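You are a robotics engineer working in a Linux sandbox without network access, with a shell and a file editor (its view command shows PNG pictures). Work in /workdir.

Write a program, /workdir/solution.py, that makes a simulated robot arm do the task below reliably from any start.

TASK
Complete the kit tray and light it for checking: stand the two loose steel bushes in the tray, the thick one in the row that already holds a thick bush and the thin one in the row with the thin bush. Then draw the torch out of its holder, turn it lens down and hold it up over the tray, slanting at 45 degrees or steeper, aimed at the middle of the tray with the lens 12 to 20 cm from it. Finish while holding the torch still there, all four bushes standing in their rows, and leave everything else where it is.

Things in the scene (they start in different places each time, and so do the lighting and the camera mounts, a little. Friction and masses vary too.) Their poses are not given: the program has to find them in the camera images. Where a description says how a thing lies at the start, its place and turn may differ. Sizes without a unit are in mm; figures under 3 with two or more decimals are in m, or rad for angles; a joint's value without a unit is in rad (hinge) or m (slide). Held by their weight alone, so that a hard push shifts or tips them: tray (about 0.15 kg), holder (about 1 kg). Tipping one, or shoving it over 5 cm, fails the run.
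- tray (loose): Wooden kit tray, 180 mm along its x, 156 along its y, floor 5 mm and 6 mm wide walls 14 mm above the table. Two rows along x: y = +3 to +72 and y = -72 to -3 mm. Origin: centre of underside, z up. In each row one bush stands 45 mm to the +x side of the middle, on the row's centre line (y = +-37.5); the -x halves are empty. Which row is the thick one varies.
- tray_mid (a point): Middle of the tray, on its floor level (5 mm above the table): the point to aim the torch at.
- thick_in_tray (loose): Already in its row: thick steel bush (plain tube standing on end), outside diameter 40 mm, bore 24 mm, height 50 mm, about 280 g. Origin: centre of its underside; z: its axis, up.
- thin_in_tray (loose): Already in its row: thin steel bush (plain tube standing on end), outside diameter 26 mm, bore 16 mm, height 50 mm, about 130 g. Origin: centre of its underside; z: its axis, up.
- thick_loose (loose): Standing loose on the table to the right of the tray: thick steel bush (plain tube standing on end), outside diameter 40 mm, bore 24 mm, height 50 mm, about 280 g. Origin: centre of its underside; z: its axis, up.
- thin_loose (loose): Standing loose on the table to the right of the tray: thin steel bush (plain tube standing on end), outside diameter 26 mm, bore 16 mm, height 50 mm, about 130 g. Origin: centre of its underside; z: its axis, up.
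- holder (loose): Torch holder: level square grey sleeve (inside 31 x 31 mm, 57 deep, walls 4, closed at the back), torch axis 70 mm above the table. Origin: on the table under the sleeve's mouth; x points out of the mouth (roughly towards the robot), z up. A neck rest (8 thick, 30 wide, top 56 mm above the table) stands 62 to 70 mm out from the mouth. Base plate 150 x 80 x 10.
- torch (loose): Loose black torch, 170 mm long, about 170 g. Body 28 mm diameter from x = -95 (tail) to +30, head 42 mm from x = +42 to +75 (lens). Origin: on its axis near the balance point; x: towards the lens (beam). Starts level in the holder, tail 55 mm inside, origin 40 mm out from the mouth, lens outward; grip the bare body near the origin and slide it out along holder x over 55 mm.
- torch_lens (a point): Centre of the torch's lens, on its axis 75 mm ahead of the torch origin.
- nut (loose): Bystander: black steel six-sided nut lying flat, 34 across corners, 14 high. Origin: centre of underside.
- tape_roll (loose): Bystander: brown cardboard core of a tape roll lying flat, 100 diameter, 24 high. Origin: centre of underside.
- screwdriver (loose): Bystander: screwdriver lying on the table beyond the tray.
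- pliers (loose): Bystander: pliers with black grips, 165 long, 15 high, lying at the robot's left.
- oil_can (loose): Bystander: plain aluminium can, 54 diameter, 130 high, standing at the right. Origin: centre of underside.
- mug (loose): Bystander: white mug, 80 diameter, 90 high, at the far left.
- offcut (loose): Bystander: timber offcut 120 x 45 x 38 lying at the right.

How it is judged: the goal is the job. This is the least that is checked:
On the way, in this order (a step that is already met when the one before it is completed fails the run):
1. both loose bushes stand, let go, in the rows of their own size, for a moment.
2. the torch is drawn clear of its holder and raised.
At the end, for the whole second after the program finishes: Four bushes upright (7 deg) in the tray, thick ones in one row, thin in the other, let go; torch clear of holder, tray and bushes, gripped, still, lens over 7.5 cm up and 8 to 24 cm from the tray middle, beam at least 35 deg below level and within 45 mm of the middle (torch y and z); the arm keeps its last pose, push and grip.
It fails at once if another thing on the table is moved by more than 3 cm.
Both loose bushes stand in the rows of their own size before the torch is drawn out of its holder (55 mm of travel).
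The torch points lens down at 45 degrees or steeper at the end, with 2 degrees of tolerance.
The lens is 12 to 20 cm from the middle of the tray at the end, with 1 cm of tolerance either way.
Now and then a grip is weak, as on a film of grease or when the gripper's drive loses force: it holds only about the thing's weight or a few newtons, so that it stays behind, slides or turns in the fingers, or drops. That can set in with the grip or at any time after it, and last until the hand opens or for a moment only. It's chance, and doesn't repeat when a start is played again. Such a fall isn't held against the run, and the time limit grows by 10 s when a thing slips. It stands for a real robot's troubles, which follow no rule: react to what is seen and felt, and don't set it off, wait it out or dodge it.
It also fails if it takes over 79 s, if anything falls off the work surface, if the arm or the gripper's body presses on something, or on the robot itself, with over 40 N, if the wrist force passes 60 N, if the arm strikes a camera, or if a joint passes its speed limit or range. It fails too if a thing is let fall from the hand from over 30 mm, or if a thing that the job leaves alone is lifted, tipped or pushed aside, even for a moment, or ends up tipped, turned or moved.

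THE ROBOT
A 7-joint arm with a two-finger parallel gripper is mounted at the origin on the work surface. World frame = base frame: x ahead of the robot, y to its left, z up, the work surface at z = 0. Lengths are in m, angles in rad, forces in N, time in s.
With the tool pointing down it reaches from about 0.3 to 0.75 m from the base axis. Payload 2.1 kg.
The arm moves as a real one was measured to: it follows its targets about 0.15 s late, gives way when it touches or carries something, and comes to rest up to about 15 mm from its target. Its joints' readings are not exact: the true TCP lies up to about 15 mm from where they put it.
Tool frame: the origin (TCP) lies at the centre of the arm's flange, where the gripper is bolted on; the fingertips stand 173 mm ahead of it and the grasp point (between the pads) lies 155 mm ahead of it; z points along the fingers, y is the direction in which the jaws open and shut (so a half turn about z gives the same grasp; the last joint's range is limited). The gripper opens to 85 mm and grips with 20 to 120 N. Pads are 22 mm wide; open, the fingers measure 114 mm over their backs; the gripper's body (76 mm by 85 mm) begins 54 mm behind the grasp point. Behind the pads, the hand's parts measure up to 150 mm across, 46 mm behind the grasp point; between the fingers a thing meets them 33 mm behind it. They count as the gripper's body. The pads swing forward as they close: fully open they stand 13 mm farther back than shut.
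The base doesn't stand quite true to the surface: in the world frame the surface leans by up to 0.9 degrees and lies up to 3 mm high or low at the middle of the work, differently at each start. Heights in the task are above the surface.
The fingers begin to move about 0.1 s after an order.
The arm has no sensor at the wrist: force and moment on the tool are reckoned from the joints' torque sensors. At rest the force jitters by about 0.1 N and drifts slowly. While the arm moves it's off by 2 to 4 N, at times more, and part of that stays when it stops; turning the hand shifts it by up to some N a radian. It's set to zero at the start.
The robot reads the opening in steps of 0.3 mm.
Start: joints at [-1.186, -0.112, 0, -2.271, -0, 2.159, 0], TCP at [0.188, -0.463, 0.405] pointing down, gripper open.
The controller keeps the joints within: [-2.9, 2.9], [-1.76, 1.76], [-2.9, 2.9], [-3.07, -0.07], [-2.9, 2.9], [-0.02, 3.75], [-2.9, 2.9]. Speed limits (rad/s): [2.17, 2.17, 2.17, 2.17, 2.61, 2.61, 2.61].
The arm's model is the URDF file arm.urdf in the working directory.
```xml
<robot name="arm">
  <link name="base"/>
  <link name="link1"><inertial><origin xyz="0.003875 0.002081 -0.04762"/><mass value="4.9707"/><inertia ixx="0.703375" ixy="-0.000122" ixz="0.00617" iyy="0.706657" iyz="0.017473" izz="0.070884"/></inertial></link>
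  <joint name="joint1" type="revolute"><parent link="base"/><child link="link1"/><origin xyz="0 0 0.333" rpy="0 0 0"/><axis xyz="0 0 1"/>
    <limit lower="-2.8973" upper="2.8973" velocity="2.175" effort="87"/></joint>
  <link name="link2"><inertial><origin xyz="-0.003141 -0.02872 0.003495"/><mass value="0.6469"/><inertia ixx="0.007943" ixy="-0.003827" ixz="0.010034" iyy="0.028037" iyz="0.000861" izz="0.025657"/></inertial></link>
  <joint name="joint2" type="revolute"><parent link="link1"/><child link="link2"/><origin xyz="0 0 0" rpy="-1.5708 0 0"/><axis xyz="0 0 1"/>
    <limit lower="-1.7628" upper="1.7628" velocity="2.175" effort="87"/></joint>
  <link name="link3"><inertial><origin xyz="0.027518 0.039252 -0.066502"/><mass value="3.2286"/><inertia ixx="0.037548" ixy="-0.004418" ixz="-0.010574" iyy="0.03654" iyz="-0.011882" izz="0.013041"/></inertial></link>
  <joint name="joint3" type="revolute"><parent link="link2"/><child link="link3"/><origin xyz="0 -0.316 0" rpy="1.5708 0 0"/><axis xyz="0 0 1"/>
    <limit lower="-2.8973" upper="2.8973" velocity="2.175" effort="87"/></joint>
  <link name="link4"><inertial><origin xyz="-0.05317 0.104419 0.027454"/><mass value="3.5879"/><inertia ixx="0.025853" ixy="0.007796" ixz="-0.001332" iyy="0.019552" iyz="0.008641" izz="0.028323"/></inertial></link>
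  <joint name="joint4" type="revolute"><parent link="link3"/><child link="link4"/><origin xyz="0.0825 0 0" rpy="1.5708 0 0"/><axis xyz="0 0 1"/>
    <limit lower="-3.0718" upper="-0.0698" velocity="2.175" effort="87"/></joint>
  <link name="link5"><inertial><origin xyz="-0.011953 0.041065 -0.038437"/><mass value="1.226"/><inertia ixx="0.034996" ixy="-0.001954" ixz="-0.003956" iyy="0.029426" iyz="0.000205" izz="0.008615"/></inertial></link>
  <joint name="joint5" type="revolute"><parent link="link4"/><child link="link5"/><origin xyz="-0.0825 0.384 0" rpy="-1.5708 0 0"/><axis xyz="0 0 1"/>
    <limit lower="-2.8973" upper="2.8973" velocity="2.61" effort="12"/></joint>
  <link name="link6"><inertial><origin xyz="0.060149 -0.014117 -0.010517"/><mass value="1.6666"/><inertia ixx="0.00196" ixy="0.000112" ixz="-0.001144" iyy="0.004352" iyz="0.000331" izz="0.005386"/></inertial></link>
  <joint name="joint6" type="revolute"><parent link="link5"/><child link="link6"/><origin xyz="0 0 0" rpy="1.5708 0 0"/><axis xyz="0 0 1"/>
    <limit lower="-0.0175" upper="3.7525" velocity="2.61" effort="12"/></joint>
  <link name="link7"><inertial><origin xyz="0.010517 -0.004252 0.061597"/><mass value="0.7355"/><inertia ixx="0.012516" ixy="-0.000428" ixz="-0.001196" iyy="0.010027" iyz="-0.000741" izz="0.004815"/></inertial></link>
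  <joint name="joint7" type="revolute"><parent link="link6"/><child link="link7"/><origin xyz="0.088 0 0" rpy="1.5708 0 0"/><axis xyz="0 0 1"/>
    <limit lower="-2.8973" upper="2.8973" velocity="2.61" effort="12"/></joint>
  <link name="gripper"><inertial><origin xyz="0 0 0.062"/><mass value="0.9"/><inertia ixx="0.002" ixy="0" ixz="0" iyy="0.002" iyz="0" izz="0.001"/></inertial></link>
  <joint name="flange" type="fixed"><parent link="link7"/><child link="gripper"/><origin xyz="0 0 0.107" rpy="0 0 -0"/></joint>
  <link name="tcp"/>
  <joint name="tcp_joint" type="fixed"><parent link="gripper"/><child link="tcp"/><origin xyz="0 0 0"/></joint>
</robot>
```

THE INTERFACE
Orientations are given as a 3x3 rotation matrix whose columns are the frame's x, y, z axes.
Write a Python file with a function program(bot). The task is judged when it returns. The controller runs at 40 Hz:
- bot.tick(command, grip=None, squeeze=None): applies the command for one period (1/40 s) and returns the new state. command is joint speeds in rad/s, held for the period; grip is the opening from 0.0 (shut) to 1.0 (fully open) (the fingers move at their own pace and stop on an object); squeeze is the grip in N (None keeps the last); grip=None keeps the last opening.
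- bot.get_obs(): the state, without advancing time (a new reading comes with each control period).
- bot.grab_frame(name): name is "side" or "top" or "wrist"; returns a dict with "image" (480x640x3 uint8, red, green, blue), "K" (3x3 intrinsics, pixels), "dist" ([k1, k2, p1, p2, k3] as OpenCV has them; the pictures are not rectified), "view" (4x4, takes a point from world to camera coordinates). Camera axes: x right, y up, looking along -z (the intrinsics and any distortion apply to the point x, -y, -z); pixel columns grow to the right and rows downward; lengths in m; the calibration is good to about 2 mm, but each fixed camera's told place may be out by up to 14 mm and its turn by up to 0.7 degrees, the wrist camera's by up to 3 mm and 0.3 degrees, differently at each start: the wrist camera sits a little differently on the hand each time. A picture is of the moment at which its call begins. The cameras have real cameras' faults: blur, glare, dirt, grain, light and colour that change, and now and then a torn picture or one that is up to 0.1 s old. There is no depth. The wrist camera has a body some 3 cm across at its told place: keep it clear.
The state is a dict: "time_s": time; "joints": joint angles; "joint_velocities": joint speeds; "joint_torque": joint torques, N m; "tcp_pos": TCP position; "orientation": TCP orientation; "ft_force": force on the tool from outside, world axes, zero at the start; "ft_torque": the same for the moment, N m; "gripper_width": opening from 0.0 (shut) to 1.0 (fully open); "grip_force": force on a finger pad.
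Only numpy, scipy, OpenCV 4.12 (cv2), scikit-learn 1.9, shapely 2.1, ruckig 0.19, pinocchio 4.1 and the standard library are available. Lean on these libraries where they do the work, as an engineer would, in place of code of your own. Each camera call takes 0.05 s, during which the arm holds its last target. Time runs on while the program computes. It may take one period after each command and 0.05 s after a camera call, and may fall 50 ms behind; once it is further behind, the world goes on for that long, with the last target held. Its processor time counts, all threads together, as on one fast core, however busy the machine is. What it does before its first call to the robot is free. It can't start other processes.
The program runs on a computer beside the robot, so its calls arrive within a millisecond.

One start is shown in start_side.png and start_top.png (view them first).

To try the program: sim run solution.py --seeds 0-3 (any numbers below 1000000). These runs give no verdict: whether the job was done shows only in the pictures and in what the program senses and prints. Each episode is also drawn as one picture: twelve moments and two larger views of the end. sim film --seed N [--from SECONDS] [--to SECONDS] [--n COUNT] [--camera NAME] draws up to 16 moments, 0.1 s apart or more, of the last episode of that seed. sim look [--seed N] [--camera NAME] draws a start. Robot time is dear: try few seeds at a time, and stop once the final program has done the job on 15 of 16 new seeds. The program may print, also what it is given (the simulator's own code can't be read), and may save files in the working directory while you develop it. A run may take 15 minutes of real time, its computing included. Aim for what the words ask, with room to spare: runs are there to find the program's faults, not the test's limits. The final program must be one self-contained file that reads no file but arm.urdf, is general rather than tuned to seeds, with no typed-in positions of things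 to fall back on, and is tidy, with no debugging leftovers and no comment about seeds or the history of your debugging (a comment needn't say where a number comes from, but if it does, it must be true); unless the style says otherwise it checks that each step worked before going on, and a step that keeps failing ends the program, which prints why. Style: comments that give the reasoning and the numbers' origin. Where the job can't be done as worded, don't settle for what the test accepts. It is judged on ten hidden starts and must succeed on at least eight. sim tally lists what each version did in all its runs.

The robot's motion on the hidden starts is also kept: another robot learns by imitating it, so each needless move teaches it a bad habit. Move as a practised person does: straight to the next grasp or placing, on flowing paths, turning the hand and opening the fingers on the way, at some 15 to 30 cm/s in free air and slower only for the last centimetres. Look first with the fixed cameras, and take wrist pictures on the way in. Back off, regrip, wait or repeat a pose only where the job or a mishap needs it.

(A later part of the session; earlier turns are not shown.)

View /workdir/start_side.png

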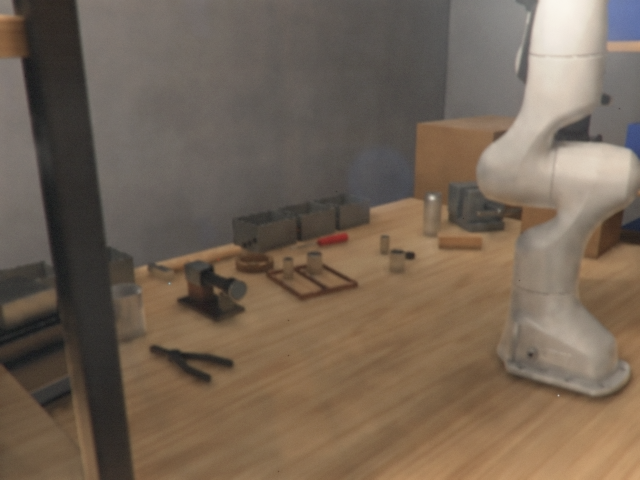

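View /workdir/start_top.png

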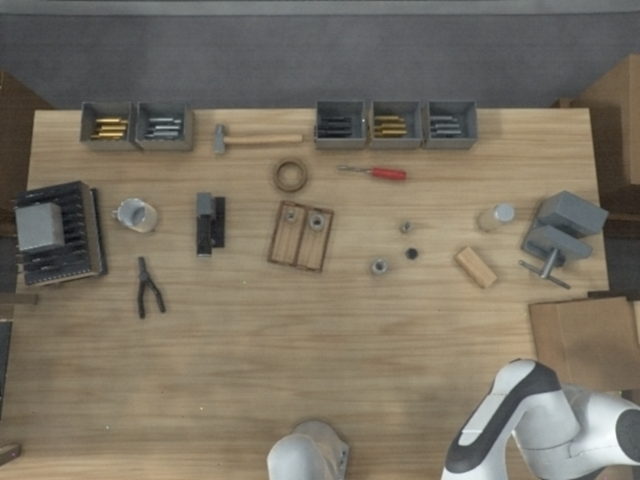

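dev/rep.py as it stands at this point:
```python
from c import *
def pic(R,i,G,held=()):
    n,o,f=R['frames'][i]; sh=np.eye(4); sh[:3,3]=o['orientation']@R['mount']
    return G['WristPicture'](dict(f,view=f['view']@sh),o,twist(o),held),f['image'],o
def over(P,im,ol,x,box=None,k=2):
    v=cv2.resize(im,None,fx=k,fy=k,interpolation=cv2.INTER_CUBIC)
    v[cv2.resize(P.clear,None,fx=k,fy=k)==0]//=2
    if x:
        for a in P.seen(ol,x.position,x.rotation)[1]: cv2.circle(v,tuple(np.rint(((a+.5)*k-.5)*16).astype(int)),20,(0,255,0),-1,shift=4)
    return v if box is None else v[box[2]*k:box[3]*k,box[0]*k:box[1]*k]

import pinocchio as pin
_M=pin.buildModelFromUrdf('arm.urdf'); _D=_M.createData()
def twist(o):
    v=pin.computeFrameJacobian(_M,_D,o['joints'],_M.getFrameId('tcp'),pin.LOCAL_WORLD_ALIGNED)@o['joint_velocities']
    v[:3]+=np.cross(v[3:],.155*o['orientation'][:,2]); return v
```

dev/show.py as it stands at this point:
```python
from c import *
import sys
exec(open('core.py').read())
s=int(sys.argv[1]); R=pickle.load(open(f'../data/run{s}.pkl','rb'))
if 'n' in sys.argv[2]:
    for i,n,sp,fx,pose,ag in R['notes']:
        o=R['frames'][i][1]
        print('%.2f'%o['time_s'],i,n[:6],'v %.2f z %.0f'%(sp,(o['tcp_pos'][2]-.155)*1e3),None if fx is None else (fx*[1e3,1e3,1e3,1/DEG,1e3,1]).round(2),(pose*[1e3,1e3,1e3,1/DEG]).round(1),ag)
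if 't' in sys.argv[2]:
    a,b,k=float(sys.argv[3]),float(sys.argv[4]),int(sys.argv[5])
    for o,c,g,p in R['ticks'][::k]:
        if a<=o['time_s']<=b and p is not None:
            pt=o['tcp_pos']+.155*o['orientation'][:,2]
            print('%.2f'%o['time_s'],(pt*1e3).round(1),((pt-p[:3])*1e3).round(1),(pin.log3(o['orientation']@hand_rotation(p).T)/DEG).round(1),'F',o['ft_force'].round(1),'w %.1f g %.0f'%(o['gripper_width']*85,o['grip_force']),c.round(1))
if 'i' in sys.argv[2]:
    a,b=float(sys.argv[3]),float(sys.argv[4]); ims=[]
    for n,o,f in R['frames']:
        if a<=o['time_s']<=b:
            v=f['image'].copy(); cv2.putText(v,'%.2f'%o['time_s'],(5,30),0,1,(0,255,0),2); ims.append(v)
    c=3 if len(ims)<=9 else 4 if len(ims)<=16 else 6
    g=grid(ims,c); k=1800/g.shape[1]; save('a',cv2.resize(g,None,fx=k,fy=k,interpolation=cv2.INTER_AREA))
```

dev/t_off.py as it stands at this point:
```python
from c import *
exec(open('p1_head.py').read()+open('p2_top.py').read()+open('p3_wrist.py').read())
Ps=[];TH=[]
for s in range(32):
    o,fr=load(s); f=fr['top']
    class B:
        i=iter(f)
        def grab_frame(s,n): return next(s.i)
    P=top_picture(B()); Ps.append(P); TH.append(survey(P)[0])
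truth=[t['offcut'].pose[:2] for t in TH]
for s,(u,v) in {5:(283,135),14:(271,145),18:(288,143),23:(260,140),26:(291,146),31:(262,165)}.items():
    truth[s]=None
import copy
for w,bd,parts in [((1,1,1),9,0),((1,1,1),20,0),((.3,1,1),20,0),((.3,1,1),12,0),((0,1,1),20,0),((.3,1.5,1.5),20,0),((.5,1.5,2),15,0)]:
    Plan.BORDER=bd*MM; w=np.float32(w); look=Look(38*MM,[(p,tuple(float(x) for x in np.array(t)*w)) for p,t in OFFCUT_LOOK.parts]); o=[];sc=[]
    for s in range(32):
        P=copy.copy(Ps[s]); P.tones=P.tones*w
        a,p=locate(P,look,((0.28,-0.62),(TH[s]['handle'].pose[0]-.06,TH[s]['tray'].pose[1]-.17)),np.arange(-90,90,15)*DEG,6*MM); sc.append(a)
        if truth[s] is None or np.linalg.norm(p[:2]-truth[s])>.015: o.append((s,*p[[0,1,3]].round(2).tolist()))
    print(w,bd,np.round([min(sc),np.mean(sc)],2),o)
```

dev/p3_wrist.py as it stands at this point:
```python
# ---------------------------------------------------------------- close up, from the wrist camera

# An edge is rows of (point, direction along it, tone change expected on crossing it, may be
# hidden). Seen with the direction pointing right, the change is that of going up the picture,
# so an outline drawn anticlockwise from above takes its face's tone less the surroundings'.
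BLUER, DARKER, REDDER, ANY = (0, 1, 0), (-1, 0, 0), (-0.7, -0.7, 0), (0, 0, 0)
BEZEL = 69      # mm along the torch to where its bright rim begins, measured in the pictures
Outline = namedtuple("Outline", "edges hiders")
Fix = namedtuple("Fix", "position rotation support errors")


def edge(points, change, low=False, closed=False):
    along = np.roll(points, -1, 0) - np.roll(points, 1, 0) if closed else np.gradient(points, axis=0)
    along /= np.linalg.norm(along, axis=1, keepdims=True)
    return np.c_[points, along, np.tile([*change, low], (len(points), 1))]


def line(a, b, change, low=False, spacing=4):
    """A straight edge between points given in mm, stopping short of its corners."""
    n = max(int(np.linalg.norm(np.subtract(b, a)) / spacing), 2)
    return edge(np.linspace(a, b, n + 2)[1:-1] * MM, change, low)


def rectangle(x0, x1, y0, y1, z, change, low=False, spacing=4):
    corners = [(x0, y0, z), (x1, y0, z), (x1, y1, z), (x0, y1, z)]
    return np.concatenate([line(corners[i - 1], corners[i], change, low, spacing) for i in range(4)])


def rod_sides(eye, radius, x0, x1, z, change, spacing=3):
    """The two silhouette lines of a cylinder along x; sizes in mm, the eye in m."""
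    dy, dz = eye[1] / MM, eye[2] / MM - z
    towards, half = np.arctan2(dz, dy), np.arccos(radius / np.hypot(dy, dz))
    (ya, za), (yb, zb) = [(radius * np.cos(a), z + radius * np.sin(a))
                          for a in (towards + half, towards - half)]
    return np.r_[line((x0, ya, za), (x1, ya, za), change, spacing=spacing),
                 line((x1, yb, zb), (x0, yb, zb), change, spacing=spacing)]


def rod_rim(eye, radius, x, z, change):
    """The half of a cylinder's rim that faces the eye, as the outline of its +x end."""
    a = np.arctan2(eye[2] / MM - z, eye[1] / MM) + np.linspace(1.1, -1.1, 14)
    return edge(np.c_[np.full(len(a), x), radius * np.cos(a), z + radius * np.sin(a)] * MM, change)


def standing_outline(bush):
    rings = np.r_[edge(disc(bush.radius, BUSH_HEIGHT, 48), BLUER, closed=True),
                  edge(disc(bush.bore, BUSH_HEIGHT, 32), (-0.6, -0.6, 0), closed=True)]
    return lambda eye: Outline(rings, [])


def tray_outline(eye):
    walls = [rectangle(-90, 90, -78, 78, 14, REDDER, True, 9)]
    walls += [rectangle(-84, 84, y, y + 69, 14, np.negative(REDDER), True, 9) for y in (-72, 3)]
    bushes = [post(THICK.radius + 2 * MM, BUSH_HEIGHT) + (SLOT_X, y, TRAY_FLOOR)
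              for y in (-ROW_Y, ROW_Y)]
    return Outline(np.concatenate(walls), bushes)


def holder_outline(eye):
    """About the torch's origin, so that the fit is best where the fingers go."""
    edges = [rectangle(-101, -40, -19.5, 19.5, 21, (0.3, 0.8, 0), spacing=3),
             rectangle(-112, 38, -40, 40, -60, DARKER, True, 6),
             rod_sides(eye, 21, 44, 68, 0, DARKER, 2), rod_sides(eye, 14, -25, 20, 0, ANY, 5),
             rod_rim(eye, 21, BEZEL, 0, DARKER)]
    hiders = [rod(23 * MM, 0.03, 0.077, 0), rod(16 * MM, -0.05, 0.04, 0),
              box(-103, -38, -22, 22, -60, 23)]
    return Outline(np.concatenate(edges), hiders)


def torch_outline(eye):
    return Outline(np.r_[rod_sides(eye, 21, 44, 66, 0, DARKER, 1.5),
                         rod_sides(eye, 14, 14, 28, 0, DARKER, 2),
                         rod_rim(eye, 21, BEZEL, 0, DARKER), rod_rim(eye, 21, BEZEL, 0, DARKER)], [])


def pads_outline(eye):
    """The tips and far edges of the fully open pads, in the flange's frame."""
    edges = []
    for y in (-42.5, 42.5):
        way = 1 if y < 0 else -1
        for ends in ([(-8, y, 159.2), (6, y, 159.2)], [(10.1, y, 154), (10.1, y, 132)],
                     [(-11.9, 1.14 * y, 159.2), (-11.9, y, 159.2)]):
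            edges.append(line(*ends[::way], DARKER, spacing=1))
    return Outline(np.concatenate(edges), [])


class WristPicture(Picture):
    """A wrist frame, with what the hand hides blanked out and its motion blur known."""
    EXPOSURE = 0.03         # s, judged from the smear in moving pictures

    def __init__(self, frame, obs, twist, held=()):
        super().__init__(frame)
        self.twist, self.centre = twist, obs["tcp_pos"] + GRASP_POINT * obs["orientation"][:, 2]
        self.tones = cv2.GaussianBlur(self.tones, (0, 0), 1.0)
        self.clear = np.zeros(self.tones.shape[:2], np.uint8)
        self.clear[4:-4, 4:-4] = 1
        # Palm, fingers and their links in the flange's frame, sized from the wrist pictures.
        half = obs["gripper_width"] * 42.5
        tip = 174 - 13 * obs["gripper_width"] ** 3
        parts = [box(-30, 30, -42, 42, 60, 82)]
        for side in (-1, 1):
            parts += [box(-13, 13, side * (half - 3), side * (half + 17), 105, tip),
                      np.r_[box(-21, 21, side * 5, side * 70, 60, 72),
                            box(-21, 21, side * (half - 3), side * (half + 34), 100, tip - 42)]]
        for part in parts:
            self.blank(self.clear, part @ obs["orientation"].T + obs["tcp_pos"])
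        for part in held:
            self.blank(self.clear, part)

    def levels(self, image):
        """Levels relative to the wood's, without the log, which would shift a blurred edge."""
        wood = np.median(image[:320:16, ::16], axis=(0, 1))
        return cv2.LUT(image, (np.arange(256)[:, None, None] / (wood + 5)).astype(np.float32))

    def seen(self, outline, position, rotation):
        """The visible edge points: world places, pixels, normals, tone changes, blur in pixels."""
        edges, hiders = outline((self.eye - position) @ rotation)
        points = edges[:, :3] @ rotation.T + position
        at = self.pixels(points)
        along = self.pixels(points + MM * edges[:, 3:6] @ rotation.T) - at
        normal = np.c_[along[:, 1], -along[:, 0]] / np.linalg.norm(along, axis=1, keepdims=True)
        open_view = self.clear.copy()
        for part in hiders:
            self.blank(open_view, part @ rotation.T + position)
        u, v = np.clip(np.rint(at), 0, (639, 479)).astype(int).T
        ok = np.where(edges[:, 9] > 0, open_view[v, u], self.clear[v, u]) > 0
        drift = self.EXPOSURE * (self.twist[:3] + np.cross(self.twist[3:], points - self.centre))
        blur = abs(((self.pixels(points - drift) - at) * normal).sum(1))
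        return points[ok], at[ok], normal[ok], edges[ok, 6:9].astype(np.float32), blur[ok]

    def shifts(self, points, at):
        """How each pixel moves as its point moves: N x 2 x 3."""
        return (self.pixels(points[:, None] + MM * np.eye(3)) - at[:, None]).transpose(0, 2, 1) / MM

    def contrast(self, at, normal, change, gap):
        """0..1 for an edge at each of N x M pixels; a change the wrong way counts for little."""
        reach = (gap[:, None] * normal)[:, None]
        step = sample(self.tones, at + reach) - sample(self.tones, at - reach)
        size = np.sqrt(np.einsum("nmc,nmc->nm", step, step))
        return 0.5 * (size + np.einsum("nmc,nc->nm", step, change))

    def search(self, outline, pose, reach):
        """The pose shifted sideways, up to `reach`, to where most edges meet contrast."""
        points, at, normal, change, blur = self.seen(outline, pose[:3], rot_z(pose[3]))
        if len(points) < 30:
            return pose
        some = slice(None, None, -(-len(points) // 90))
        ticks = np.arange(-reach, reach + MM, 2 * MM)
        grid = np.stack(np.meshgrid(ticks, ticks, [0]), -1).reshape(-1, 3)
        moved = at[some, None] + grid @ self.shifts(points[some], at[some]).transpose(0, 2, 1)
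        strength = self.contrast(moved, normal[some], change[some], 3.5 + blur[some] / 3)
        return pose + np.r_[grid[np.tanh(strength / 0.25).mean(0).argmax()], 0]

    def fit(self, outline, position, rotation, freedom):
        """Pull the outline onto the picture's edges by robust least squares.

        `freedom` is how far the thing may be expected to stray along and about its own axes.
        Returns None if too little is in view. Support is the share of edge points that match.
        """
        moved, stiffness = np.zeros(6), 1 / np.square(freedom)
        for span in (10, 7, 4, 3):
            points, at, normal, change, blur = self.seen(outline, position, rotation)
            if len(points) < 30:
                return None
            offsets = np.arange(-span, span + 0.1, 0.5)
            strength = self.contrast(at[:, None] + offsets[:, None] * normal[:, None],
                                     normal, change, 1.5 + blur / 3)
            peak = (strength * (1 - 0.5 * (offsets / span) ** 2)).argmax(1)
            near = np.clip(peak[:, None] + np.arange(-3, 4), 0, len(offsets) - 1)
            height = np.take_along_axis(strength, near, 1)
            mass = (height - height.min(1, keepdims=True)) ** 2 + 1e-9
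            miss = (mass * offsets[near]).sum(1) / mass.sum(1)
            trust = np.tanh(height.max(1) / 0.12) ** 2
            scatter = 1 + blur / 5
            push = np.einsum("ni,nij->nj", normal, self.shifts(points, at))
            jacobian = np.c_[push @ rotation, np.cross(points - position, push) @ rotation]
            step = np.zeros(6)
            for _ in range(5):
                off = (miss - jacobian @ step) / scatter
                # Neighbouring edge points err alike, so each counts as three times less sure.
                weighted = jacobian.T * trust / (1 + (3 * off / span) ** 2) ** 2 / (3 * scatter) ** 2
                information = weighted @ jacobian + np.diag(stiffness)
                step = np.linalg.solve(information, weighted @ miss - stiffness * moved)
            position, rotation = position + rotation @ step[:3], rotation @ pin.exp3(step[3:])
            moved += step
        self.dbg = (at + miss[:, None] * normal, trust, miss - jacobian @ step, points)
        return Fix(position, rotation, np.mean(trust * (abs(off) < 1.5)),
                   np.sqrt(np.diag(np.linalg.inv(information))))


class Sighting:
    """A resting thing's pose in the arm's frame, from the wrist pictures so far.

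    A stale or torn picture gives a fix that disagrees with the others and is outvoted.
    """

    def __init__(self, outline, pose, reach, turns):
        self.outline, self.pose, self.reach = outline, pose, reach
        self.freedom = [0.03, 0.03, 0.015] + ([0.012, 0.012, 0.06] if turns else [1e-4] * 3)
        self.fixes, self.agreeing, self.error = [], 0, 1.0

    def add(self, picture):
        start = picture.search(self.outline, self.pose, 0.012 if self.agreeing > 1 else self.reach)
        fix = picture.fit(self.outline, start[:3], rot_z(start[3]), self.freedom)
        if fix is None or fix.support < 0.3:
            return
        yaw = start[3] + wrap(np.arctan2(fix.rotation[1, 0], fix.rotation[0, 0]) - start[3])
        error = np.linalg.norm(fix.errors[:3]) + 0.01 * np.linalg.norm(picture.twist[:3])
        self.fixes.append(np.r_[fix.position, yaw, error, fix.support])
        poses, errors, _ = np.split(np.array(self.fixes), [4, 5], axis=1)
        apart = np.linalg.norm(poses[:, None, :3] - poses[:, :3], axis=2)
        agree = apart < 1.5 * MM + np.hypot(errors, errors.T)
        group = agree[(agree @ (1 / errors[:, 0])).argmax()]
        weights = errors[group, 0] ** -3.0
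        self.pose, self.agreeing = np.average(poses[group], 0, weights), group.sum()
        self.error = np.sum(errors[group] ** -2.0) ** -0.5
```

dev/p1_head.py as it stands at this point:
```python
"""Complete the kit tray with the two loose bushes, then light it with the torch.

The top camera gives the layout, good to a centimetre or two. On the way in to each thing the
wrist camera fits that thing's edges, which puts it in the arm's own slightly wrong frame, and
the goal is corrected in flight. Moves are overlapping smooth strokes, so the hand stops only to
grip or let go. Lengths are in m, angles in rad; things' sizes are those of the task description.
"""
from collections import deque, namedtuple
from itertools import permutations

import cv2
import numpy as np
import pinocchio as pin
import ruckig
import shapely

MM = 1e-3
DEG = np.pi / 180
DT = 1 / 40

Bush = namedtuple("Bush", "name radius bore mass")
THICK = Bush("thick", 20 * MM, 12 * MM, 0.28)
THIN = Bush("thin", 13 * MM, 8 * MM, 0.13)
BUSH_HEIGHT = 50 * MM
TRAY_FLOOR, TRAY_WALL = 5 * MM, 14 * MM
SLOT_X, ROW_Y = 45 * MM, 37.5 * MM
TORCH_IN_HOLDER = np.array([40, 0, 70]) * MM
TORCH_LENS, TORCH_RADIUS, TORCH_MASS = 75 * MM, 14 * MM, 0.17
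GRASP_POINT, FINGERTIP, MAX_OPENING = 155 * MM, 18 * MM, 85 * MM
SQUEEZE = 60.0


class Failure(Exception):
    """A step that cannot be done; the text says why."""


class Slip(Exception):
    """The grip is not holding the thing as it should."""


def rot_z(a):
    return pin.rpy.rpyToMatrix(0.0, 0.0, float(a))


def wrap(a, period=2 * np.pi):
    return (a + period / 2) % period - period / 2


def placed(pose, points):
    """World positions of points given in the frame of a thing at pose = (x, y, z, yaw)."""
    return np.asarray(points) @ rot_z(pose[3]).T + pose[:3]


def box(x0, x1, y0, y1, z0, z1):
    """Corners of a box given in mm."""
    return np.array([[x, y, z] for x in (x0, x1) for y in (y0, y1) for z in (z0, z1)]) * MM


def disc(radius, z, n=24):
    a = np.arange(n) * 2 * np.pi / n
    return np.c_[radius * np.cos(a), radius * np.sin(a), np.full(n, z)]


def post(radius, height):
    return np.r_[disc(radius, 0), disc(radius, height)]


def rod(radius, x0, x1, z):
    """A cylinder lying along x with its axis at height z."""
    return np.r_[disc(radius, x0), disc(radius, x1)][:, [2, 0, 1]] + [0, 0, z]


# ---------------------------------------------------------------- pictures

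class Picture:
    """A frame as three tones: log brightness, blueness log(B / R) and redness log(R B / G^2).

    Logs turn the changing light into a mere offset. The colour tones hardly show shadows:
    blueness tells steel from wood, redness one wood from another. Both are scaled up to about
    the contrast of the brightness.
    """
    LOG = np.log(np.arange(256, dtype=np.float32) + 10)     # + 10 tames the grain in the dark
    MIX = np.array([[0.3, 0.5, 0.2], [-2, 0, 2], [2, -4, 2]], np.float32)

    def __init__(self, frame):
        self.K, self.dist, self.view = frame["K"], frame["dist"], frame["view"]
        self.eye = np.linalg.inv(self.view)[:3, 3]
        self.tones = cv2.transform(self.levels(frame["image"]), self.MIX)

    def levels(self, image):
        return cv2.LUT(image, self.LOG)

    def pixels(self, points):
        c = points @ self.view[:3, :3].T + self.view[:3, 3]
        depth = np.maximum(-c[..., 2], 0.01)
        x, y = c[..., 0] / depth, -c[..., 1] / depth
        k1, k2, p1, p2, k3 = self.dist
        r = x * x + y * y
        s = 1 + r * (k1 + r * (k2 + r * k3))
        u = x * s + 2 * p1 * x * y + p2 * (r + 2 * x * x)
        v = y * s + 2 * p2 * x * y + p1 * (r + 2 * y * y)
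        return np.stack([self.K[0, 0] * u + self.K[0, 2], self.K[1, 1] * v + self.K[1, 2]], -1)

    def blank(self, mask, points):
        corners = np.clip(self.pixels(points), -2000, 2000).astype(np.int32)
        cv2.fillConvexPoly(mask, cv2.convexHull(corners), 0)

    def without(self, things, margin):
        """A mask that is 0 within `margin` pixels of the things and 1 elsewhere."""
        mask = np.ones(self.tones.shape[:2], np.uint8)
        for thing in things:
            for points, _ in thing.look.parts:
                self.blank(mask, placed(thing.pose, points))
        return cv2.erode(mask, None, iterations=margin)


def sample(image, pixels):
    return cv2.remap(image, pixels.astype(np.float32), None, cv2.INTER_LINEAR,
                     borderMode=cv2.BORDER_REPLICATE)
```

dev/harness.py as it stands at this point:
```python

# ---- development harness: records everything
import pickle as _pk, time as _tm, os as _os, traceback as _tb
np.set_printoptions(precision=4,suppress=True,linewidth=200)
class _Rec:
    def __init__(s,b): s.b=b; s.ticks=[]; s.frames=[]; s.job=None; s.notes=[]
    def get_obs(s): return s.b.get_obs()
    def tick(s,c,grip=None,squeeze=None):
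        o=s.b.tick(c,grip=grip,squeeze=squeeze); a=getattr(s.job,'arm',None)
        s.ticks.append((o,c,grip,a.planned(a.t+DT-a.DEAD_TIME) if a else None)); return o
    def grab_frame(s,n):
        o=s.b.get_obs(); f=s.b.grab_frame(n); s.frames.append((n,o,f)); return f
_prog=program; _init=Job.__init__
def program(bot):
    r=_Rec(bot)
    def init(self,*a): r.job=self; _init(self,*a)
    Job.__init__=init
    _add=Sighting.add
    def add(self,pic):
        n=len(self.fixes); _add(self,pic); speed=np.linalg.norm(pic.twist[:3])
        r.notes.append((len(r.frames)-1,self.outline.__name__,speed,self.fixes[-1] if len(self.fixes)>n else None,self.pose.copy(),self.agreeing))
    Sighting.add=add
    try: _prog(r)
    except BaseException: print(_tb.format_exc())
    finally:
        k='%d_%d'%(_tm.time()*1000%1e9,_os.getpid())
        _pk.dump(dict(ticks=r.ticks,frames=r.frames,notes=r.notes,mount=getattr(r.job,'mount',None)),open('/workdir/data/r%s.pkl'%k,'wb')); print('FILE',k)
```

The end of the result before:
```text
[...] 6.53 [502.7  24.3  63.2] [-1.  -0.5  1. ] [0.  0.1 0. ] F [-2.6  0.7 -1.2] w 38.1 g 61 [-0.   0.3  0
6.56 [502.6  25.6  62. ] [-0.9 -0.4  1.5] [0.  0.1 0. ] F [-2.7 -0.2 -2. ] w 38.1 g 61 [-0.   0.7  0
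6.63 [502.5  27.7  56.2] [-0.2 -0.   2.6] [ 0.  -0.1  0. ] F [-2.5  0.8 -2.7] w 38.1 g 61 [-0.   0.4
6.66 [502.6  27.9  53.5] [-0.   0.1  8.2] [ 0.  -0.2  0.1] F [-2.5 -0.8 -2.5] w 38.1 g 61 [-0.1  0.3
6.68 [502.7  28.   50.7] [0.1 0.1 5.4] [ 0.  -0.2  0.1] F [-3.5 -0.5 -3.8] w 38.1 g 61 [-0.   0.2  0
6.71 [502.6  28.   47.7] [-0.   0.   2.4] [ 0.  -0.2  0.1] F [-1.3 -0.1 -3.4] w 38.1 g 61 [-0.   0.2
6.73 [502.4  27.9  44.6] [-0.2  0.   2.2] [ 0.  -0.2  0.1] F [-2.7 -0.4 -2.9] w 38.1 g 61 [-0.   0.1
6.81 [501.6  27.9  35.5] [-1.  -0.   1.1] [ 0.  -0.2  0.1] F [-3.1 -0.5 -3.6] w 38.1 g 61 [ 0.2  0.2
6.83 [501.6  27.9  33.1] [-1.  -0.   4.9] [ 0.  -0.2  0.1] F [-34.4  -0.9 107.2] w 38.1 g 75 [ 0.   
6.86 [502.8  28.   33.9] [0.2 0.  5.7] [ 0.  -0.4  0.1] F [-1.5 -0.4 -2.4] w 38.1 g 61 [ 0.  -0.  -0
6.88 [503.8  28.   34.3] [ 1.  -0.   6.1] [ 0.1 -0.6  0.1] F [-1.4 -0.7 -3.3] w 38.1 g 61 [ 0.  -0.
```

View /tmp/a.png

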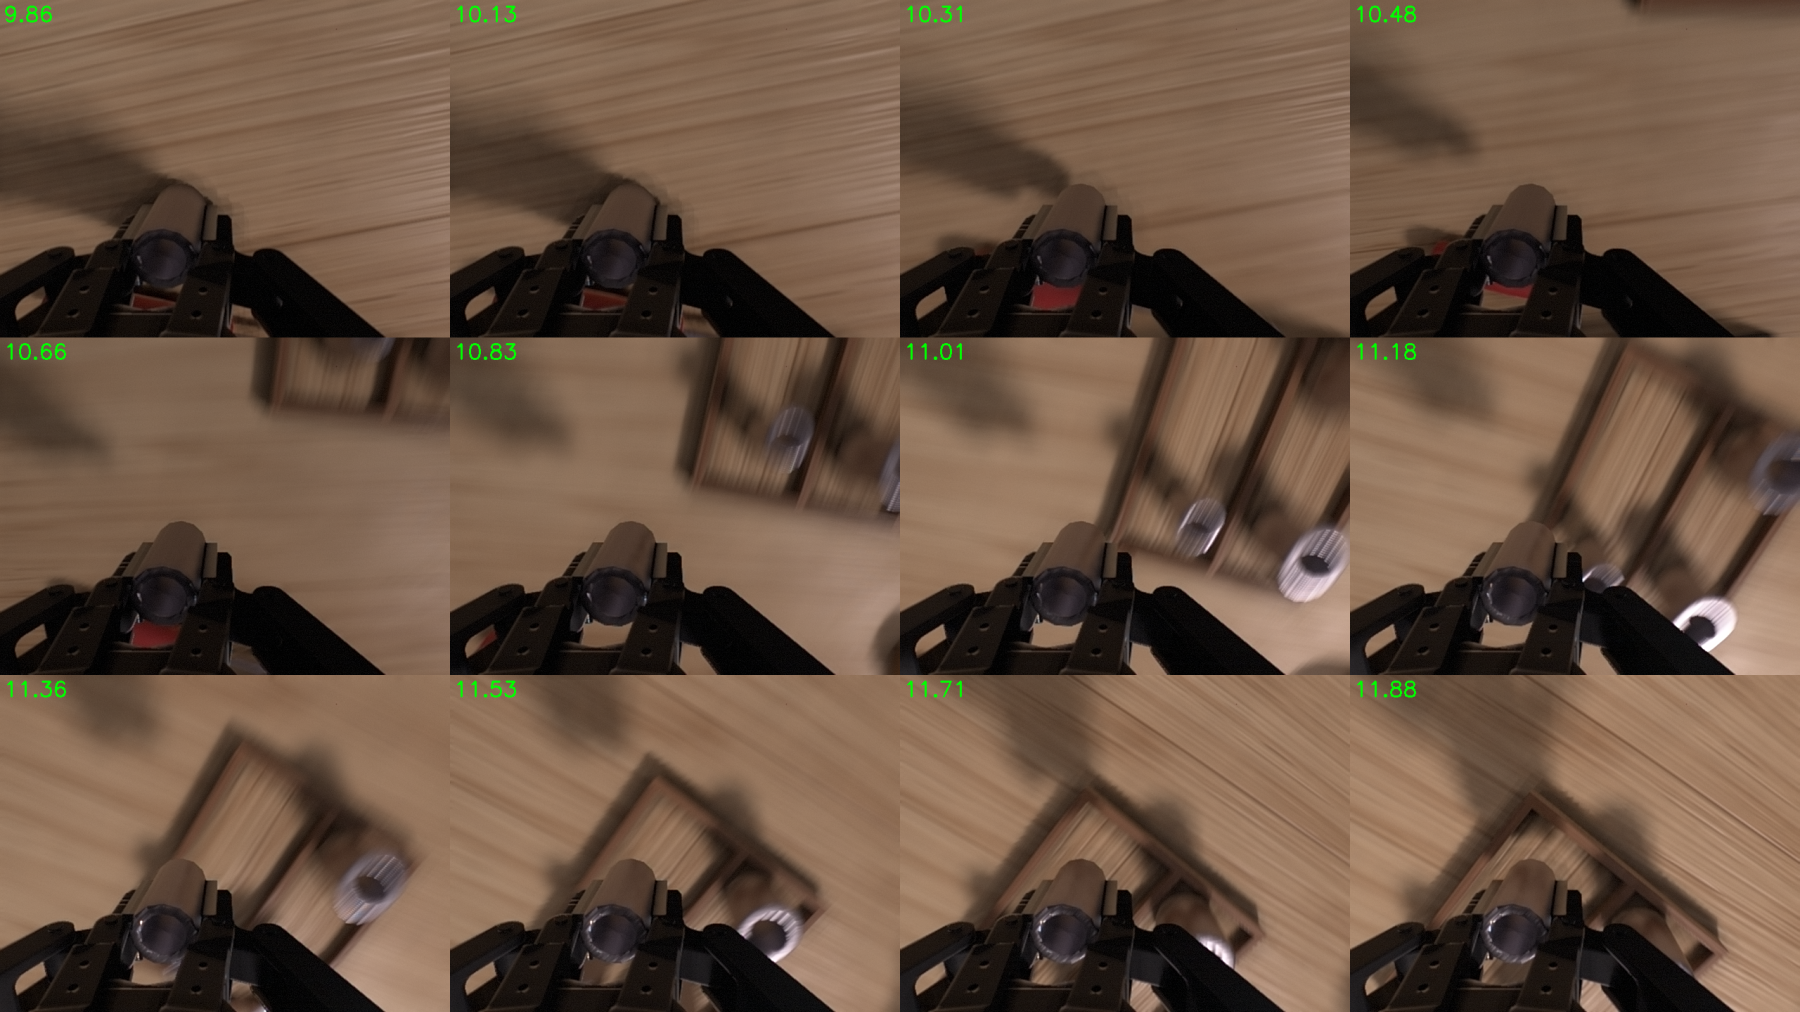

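```bash
cd /workdir/dev; python3 - <<'E'
from rep import *
exec(open('core.py').read())
out=[]
for s,ids in ((5,[(28,THIN),(32,THIN),(10,THICK)]),(2,[(23,THIN),(27,THIN),(10,THICK)]),(9,[(6,THIN),(10,THIN),(31,THICK)]),(8,[(8,THICK)]),(4,[(8,THICK)]),(7,[(8,THIN)])):
    R=pickle.load(open(f'../data/run{s}.pkl','rb')); N={n[0]:n for n in R['notes']}
    for i,b in ids:
        fx=N[i][3]; P,im,o=pic(R,i,globals()); ol=standing_outline(b); x=P.fit(ol,fx[:3],np.eye(3),[.03,.03,.015,1e-4,1e-4,1e-4])
        u,v=P.pixels(x.position+[0,0,.035]).astype(int)
        w=over(P,im,ol,x,None,3)
        for a in P.pixels(x.position+disc(b.radius,0,40)): cv2.circle(w,tuple(np.rint(a*3+1).astype(int)),1,(255,0,0),-1)
        out.append(w[3*(v-75):3*(v+75),3*(u-75):3*(u+75)])
save('a',grid(out,4))
E
```

View /tmp/a.png

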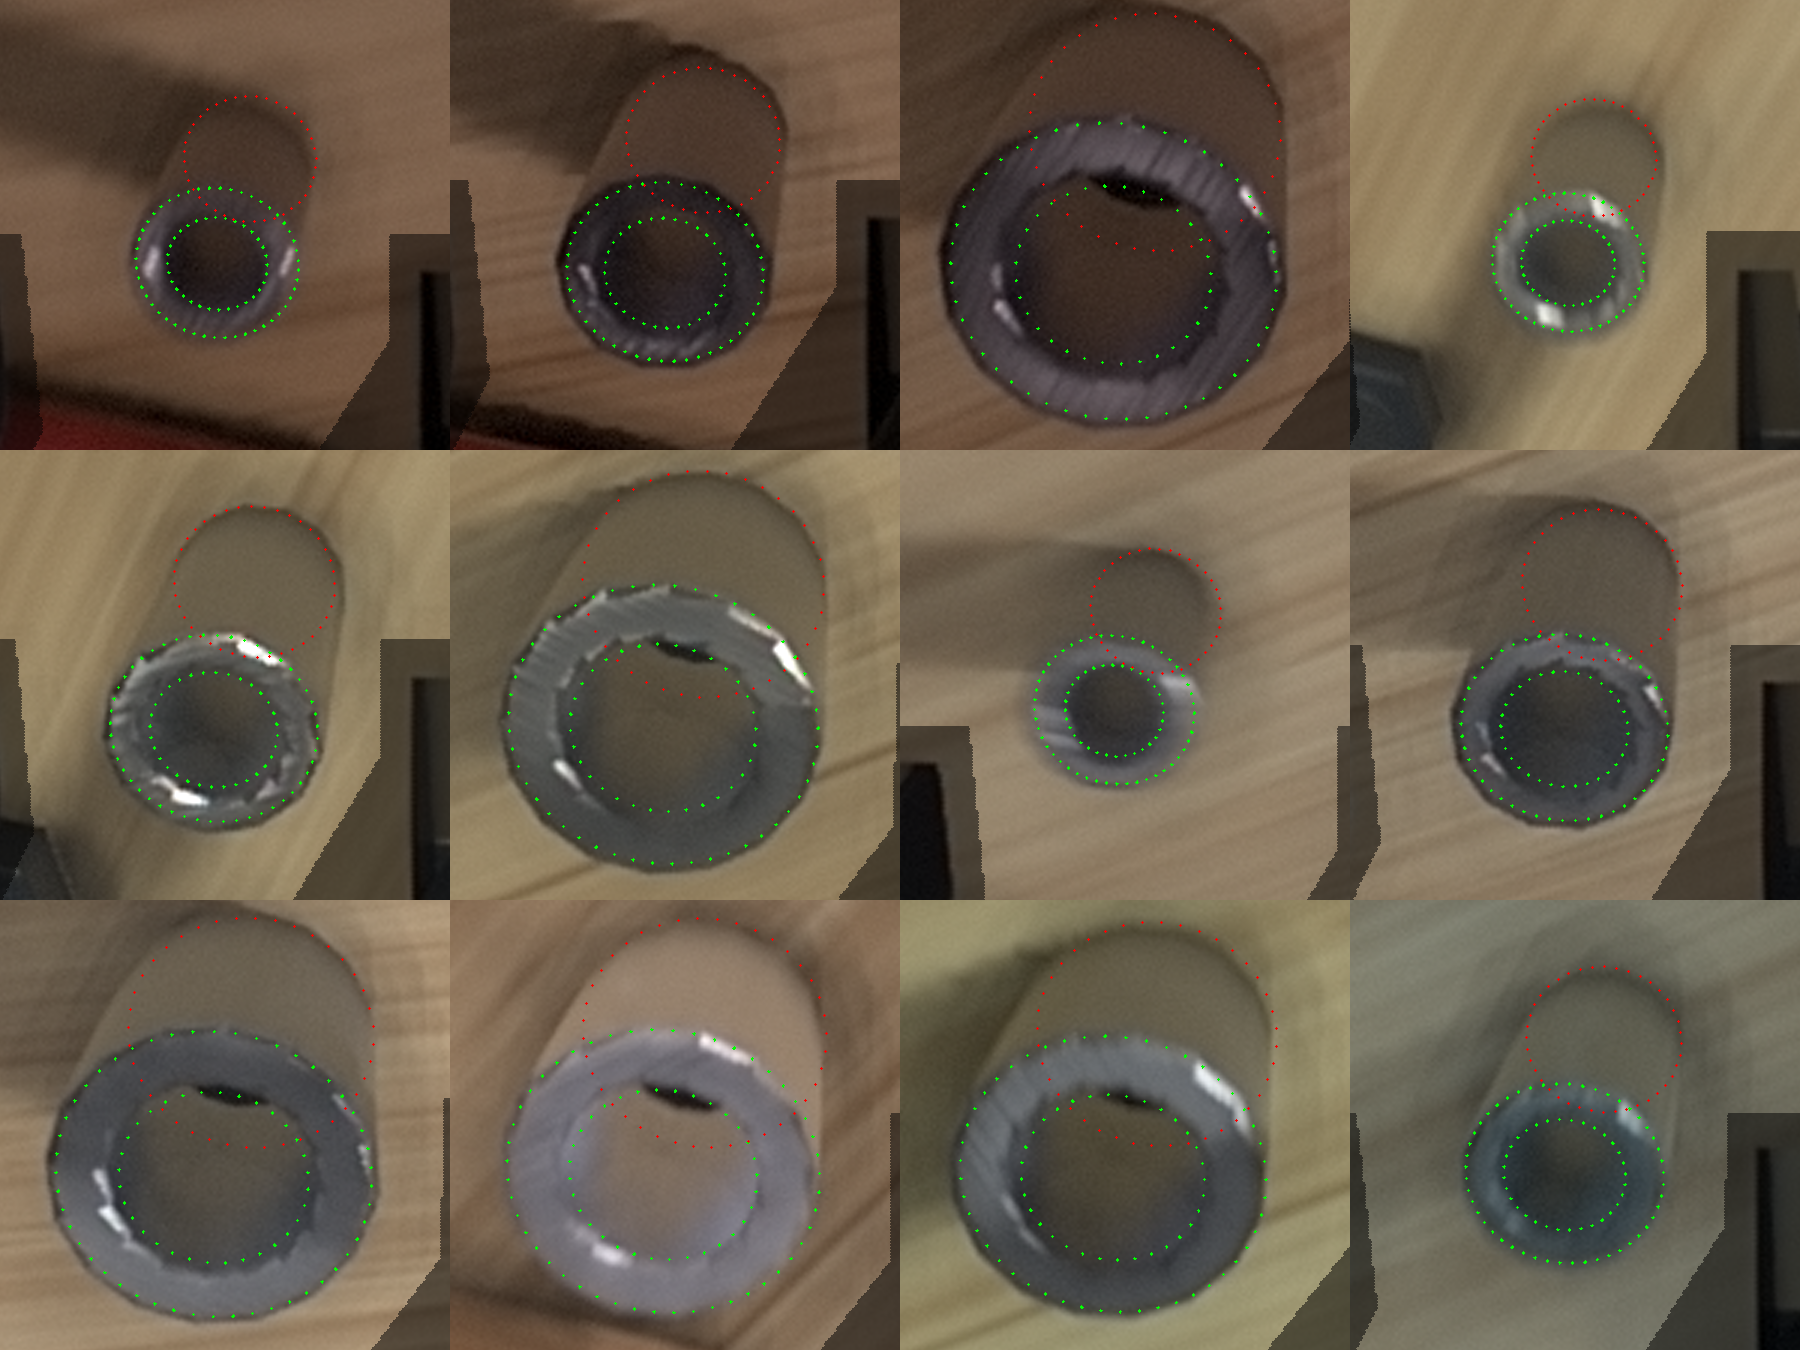

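```bash
cd /workdir/dev; python3 - <<'E'
s=open('p3_wrist.py').read()
a=s.index("def rectangle"); b=s.index("def rod_sides")
s=s[:a]+'''def rectangle(eye, x0, x1, y0, y1, top, foot, change, low=False, spacing=4, hollow=False):
    """Outline of a block or a hollow: a side's foot where its face shows, or else its top."""
    corners = np.array([(x0, y0), (x1, y0), (x1, y1), (x0, y1)])
    sides = []
    for a, b in zip(corners, np.roll(corners, -1, 0)):
        outside = (eye[:2] / MM - a) @ (b[1] - a[1], a[0] - b[0]) > 0
        z = foot if outside != hollow else top
        sides.append(line((*a, z), (*b, z), change, low, spacing))
    return np.concatenate(sides)


'''+s[b:]
a=s.index("def standing_outline"); b=s.index("def tray_outline")
s=s[:a]+'''def standing_outline(bush, eye):
    """The steel-blue top, which a chamfer makes a little smaller, and the near half of the foot."""
    top = disc(bush.radius - CH * MM, BUSH_HEIGHT, 48)
    bore = disc(bush.bore + CI * MM, BUSH_HEIGHT, 24)
    foot = disc(bush.radius, 0, 72)[:29] @ rot_z(np.arctan2(eye[1], eye[0]) - 70 * DEG).T
    return Outline(np.r_[edge(top, BLUER, closed=True), edge(bore, (-0.6, -0.6, 0), closed=True),
                         edge(foot, DARKER)][:NN], [])
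CH,CI,NN=0.6,0.5,None


'''+s[b:]
s=s.replace("rectangle(-90, 90, -78, 78, 14, REDDER, True, 9)","rectangle(eye, -90, 90, -78, 78, 14, 0, REDDER, True, 9)").replace("rectangle(-84, 84, y, y + 69, 14, np.negative(REDDER), True, 9) for y in (-72, 3)]","rectangle(eye, -84, 84, y, y + 69, 14, 5, np.negative(REDDER), True, 9, hollow=True)\n              for y in (-72, 3)]")
s=s.replace("rectangle(-101, -40, -19.5, 19.5, 21, (0.3","rectangle(eye, -101, -40, -19.5, 19.5, 21, 21, (0.3").replace("rectangle(-112, 38, -40, 40, -60, DARKER","rectangle(eye, -112, 38, -40, 40, -60, -70, DARKER")
s=s.replace('''        return Fix(position, rotation, np.mean(trust * (abs(off) < 1.5)),
                   np.sqrt(np.diag(np.linalg.inv(information))))''','''        covariance = rotation @ np.linalg.inv(information)[:3, :3] @ rotation.T
        return Fix(position, rotation, np.mean(trust * (abs(off) < 1.5)), covariance)''').replace("support errors","support covariance")
a=s.index("        error = np.linalg.norm(fix.errors")
s=s[:a]+'''        # Besides the fit's own doubt: some 10 ms of timing, and the arm's play.
        timing = 0.01 * picture.twist[:3]
        covariance = fix.covariance + np.outer(timing, timing) + (0.7 * MM) ** 2 * np.eye(3)
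        self.fixes.append((fix.position, yaw, covariance, fix.support))
        positions, yaws, covariances, supports = map(np.array, zip(*self.fixes))
        apart = positions[:, None] - positions
        doubt = np.linalg.inv(covariances[:, None] + covariances)
        agree = np.einsum("abi,abij,abj->ab", apart, doubt, apart) < 3 ** 2
        weights = 1 / np.trace(covariances, axis1=1, axis2=2)
        group = agree[(agree @ (supports * np.sqrt(weights))).argmax()]
        informations = np.linalg.inv(covariances[group])
        total = np.linalg.inv(informations.sum(0))
        self.pose = np.r_[total @ np.einsum("aij,aj->i", informations, positions[group]),
                          np.average(yaws[group], weights=weights[group])]
        self.agreeing, self.error = group.sum(), np.sqrt(np.trace(total))


'''
open('p3_wrist.py','w').write(s)
s=open('p1_head.py').read().replace("from itertools","from functools import partial\nfrom itertools"); open('p1_head.py','w').write(s)
s=open('harness.py').read().replace("self.outline.__name__,speed,self.fixes[-1] if","getattr(self.outline,'__name__','bush'),speed,np.r_[self.fixes[-1][0],self.fixes[-1][1],np.trace(self.fixes[-1][2])**.5,self.fixes[-1][3]] if"); open('harness.py','w').write(s)
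E
mkdir -p ../data/old; cp ../data/run[2-9].pkl ../data/old/
cat > t_fit.py <<'E'
from rep import *
exec(''.join(open(f).read() for f in ['p1_head.py','p2_top.py','p3_wrist.py']))
cases=[]
for s in range(2,10):
    R=pickle.load(open(f'../data/old/run{s}.pkl','rb')); groups=[]
    for n in R['notes']:
        if not groups or groups[-1][-1][1]!=n[1]: groups.append([])
        groups[-1].append(n)
    for k in (0,2):
        g,tr=groups[k],groups[k+1]; o=R['frames'][g[-1][0]+1][1]; b=THICK if o['gripper_width']>.38 else THIN
        gp=o['tcp_pos']+.155*o['orientation'][:,2]
        t0=R['frames'][tr[-1][0]][1]['time_s']; T=[t[0] for t in R['ticks'] if t0<t[0]['time_s']<t0+1.3 and t[0]['grip_force']>30]
        F=np.array([t['ft_force'][2] for t in T]); j=np.argmax(F>np.median(F)+5); zc=T[j]['tcp_pos'][2]-.155 if j else np.nan
        P=[pic(R,n[0],globals())[0] for n in g]; PH=pic(R,g[-1][0]+1,globals())[0]
        held=[post(b.radius+.002,.05)-[0,0,.038]]
        PT=[pic(R,n[0],globals(),[h+R['frames'][n[0]][1]['tcp_pos']-[0,0,.155] for h in held])[0] for n in tr[-5:]]
        S=Sighting(tray_outline,tr[-1][4],.024,True)
        for p in PT: S.add(p)
        print(s,b.name,'tray',(S.pose*[1e3,1e3,1e3,57.3]).round(1),S.agreeing,[(f[0]*1e3).round(0).tolist()+[round(float(f[3]),2)] for f in S.fixes])
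        cases.append((s,b,P,g[-1][4],gp,zc,S.pose[2],PH))
print('hang by contact',np.round([(c[5]-c[6]-.005)*1e3 for c in cases],1))
for CH,CI,NN in [(0,0,72),(.6,.5,72),(0,0,None),(.6,.5,None),(.3,.5,None),(.3,0,None),(.6,0,None)]:
    r=[];ag=[];sp=[]
    for s,b,P,pose,gp,zc,tz,PH in cases:
        S=Sighting(partial(standing_outline,b),pose+[0,0,.005,0],.02,False)
        for p in P[:5]: S.add(p)
        r.append(((gp[2]-S.pose[2])-(zc-tz-.005))*1e3); ag.append(S.error*1e3); sp.append(np.std([f[0][2] for f in S.fixes])*1e3)
    print(CH,CI,NN,np.round(r,1),np.nanmean(r).round(1),np.nanstd(r).round(1),np.mean(ag).round(1),np.mean(sp).round(1))
E
python3 t_fit.py
```

```text
2 thick tray [ 486.4 -130.4    0.4  -13.6] 5 [[484.0, -135.0, -0.0, 0.68], [484.0, -135.0, 4.0, 0.76], [485.0, -134.0, 2.0, 0.68], [487.0, -127.0, 4.0, 0.65], [488.0, -128.0, 2.0, 0.62]]
2 thin tray [ 486.2 -131.4    4.1  -13. ] 5 [[487.0, -134.0, 1.0, 0.54], [486.0, -133.0, 1.0, 0.67], [487.0, -132.0, 2.0, 0.58], [487.0, -132.0, 7.0, 0.55], [487.0, -131.0, 6.0, 0.46]]
3 thick tray [555.1  -4.7  -4.3   3.4] 3 [[548.0, -7.0, -2.0, 0.77], [553.0, -6.0, 0.0, 0.64], [551.0, -6.0, -6.0, 0.63], [557.0, -5.0, -6.0, 0.51], [555.0, -4.0, -4.0, 0.51]]
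3 thin tray [554.2  -8.2   2.6   3.6] 5 [[555.0, -8.0, -5.0, 0.66], [556.0, -9.0, -1.0, 0.75], [555.0, -10.0, 2.0, 0.63], [555.0, -8.0, 5.0, 0.61], [555.0, -7.0, 6.0, 0.49]]
4 thick tray [584.4  63.8  12.9 -13.5] 5 [[587.0, 69.0, 2.0, 0.75], [585.0, 65.0, 8.0, 0.81], [585.0, 64.0, 13.0, 0.81], [585.0, 64.0, 14.0, 0.58], [584.0, 63.0, 15.0, 0.6]]
4 thin tray [588.4  66.1   6.4 -13.6] 5 [[589.0, 66.0, 7.0, 0.79], [590.0, 64.0, 9.0, 0.79], [587.0, 65.0, 6.0, 0.68], [588.0, 66.0, 6.0, 0.71], [588.0, 66.0, 4.0, 0.56]]
5 thick tray [504.1 -22.9   3.3  -7.2] 5 [[502.0, -29.0, 8.0, 0.73], [503.0, -27.0, 7.0, 0.79], [504.0, -26.0, 4.0, 0.66], [505.0, -23.0, 2.0, 0.53], [505.0, -21.0, 3.0, 0.42]]
5 thin tray [505.8 -26.6   1.9  -7.3] 4 [[509.0, -31.0, 3.0, 0.55], [508.0, -29.0, 3.0, 0.58], [506.0, -28.0, 1.0, 0.6], [506.0, -23.0, 5.0, 0.49], [505.0, -22.0, 5.0, 0.37]]
6 thick tray [495.8  12.4   4.1  -3.5] 5 [[494.0, 13.0, 5.0, 0.69], [495.0, 13.0, 6.0, 0.64], [497.0, 13.0, 3.0, 0.72], [497.0, 12.0, 4.0, 0.68], [496.0, 13.0, 3.0, 0.56]]
6 thin tray [497.4  11.3   3.2  -3.5] 5 [[494.0, 13.0, 3.0, 0.67], [496.0, 13.0, 2.0, 0.61], [498.0, 14.0, 3.0, 0.65], [498.0, 11.0, 4.0, 0.67], [498.0, 11.0, 5.0, 0.4]]
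7 thin tray [444.6 -22.2   1.1  -8.3] 5 [[447.0, -28.0, 1.0, 0.5], [443.0, -26.0, 3.0, 0.63], [445.0, -25.0, -0.0, 0.52], [445.0, -21.0, 3.0, 0.39], [443.0, -20.0, 3.0, 0.36]]
7 thick tray [446.4 -32.3   1.6  -8.7] 5 [[444.0, -31.0, -2.0, 0.55], [444.0, -33.0, 2.0, 0.49], [445.0, -32.0, 3.0, 0.42], [446.0, -32.0, 3.0, 0.38], [448.0, -32.0, 4.0, 0.46]]
8 thick tray [505.7 -80.4   4.7  10.6] 4 [[503.0, -79.0, 5.0, 0.47], [505.0, -78.0, 5.0, 0.58], [506.0, -81.0, 7.0, 0.54], [507.0, -81.0, 6.0, 0.46], [498.0, -82.0, 5.0, 0.45]]
numpy/_core/fromnumeric.py:3860: RuntimeWarning: Mean of empty slice.
  return _methods._mean(a, axis=axis, dtype=dtype,
numpy/_core/_methods.py:144: RuntimeWarning: invalid value encountered in scalar divide
  ret = ret.dtype.type(ret / rcount)
Traceback (most recent call last):
  File "/workdir/dev/t_fit.py", line 13, in <module>
    F=np.array([t['ft_force'][2] for t in T]); j=np.argmax(F>np.median(F)+5); zc=T[j]['tcp_pos'][2]-.155 if j else np.nan
                                                 ~~~~~~~~~^^^^^^^^^^^^^^^^^^
ValueError: attempt to get argmax of an empty sequence
```

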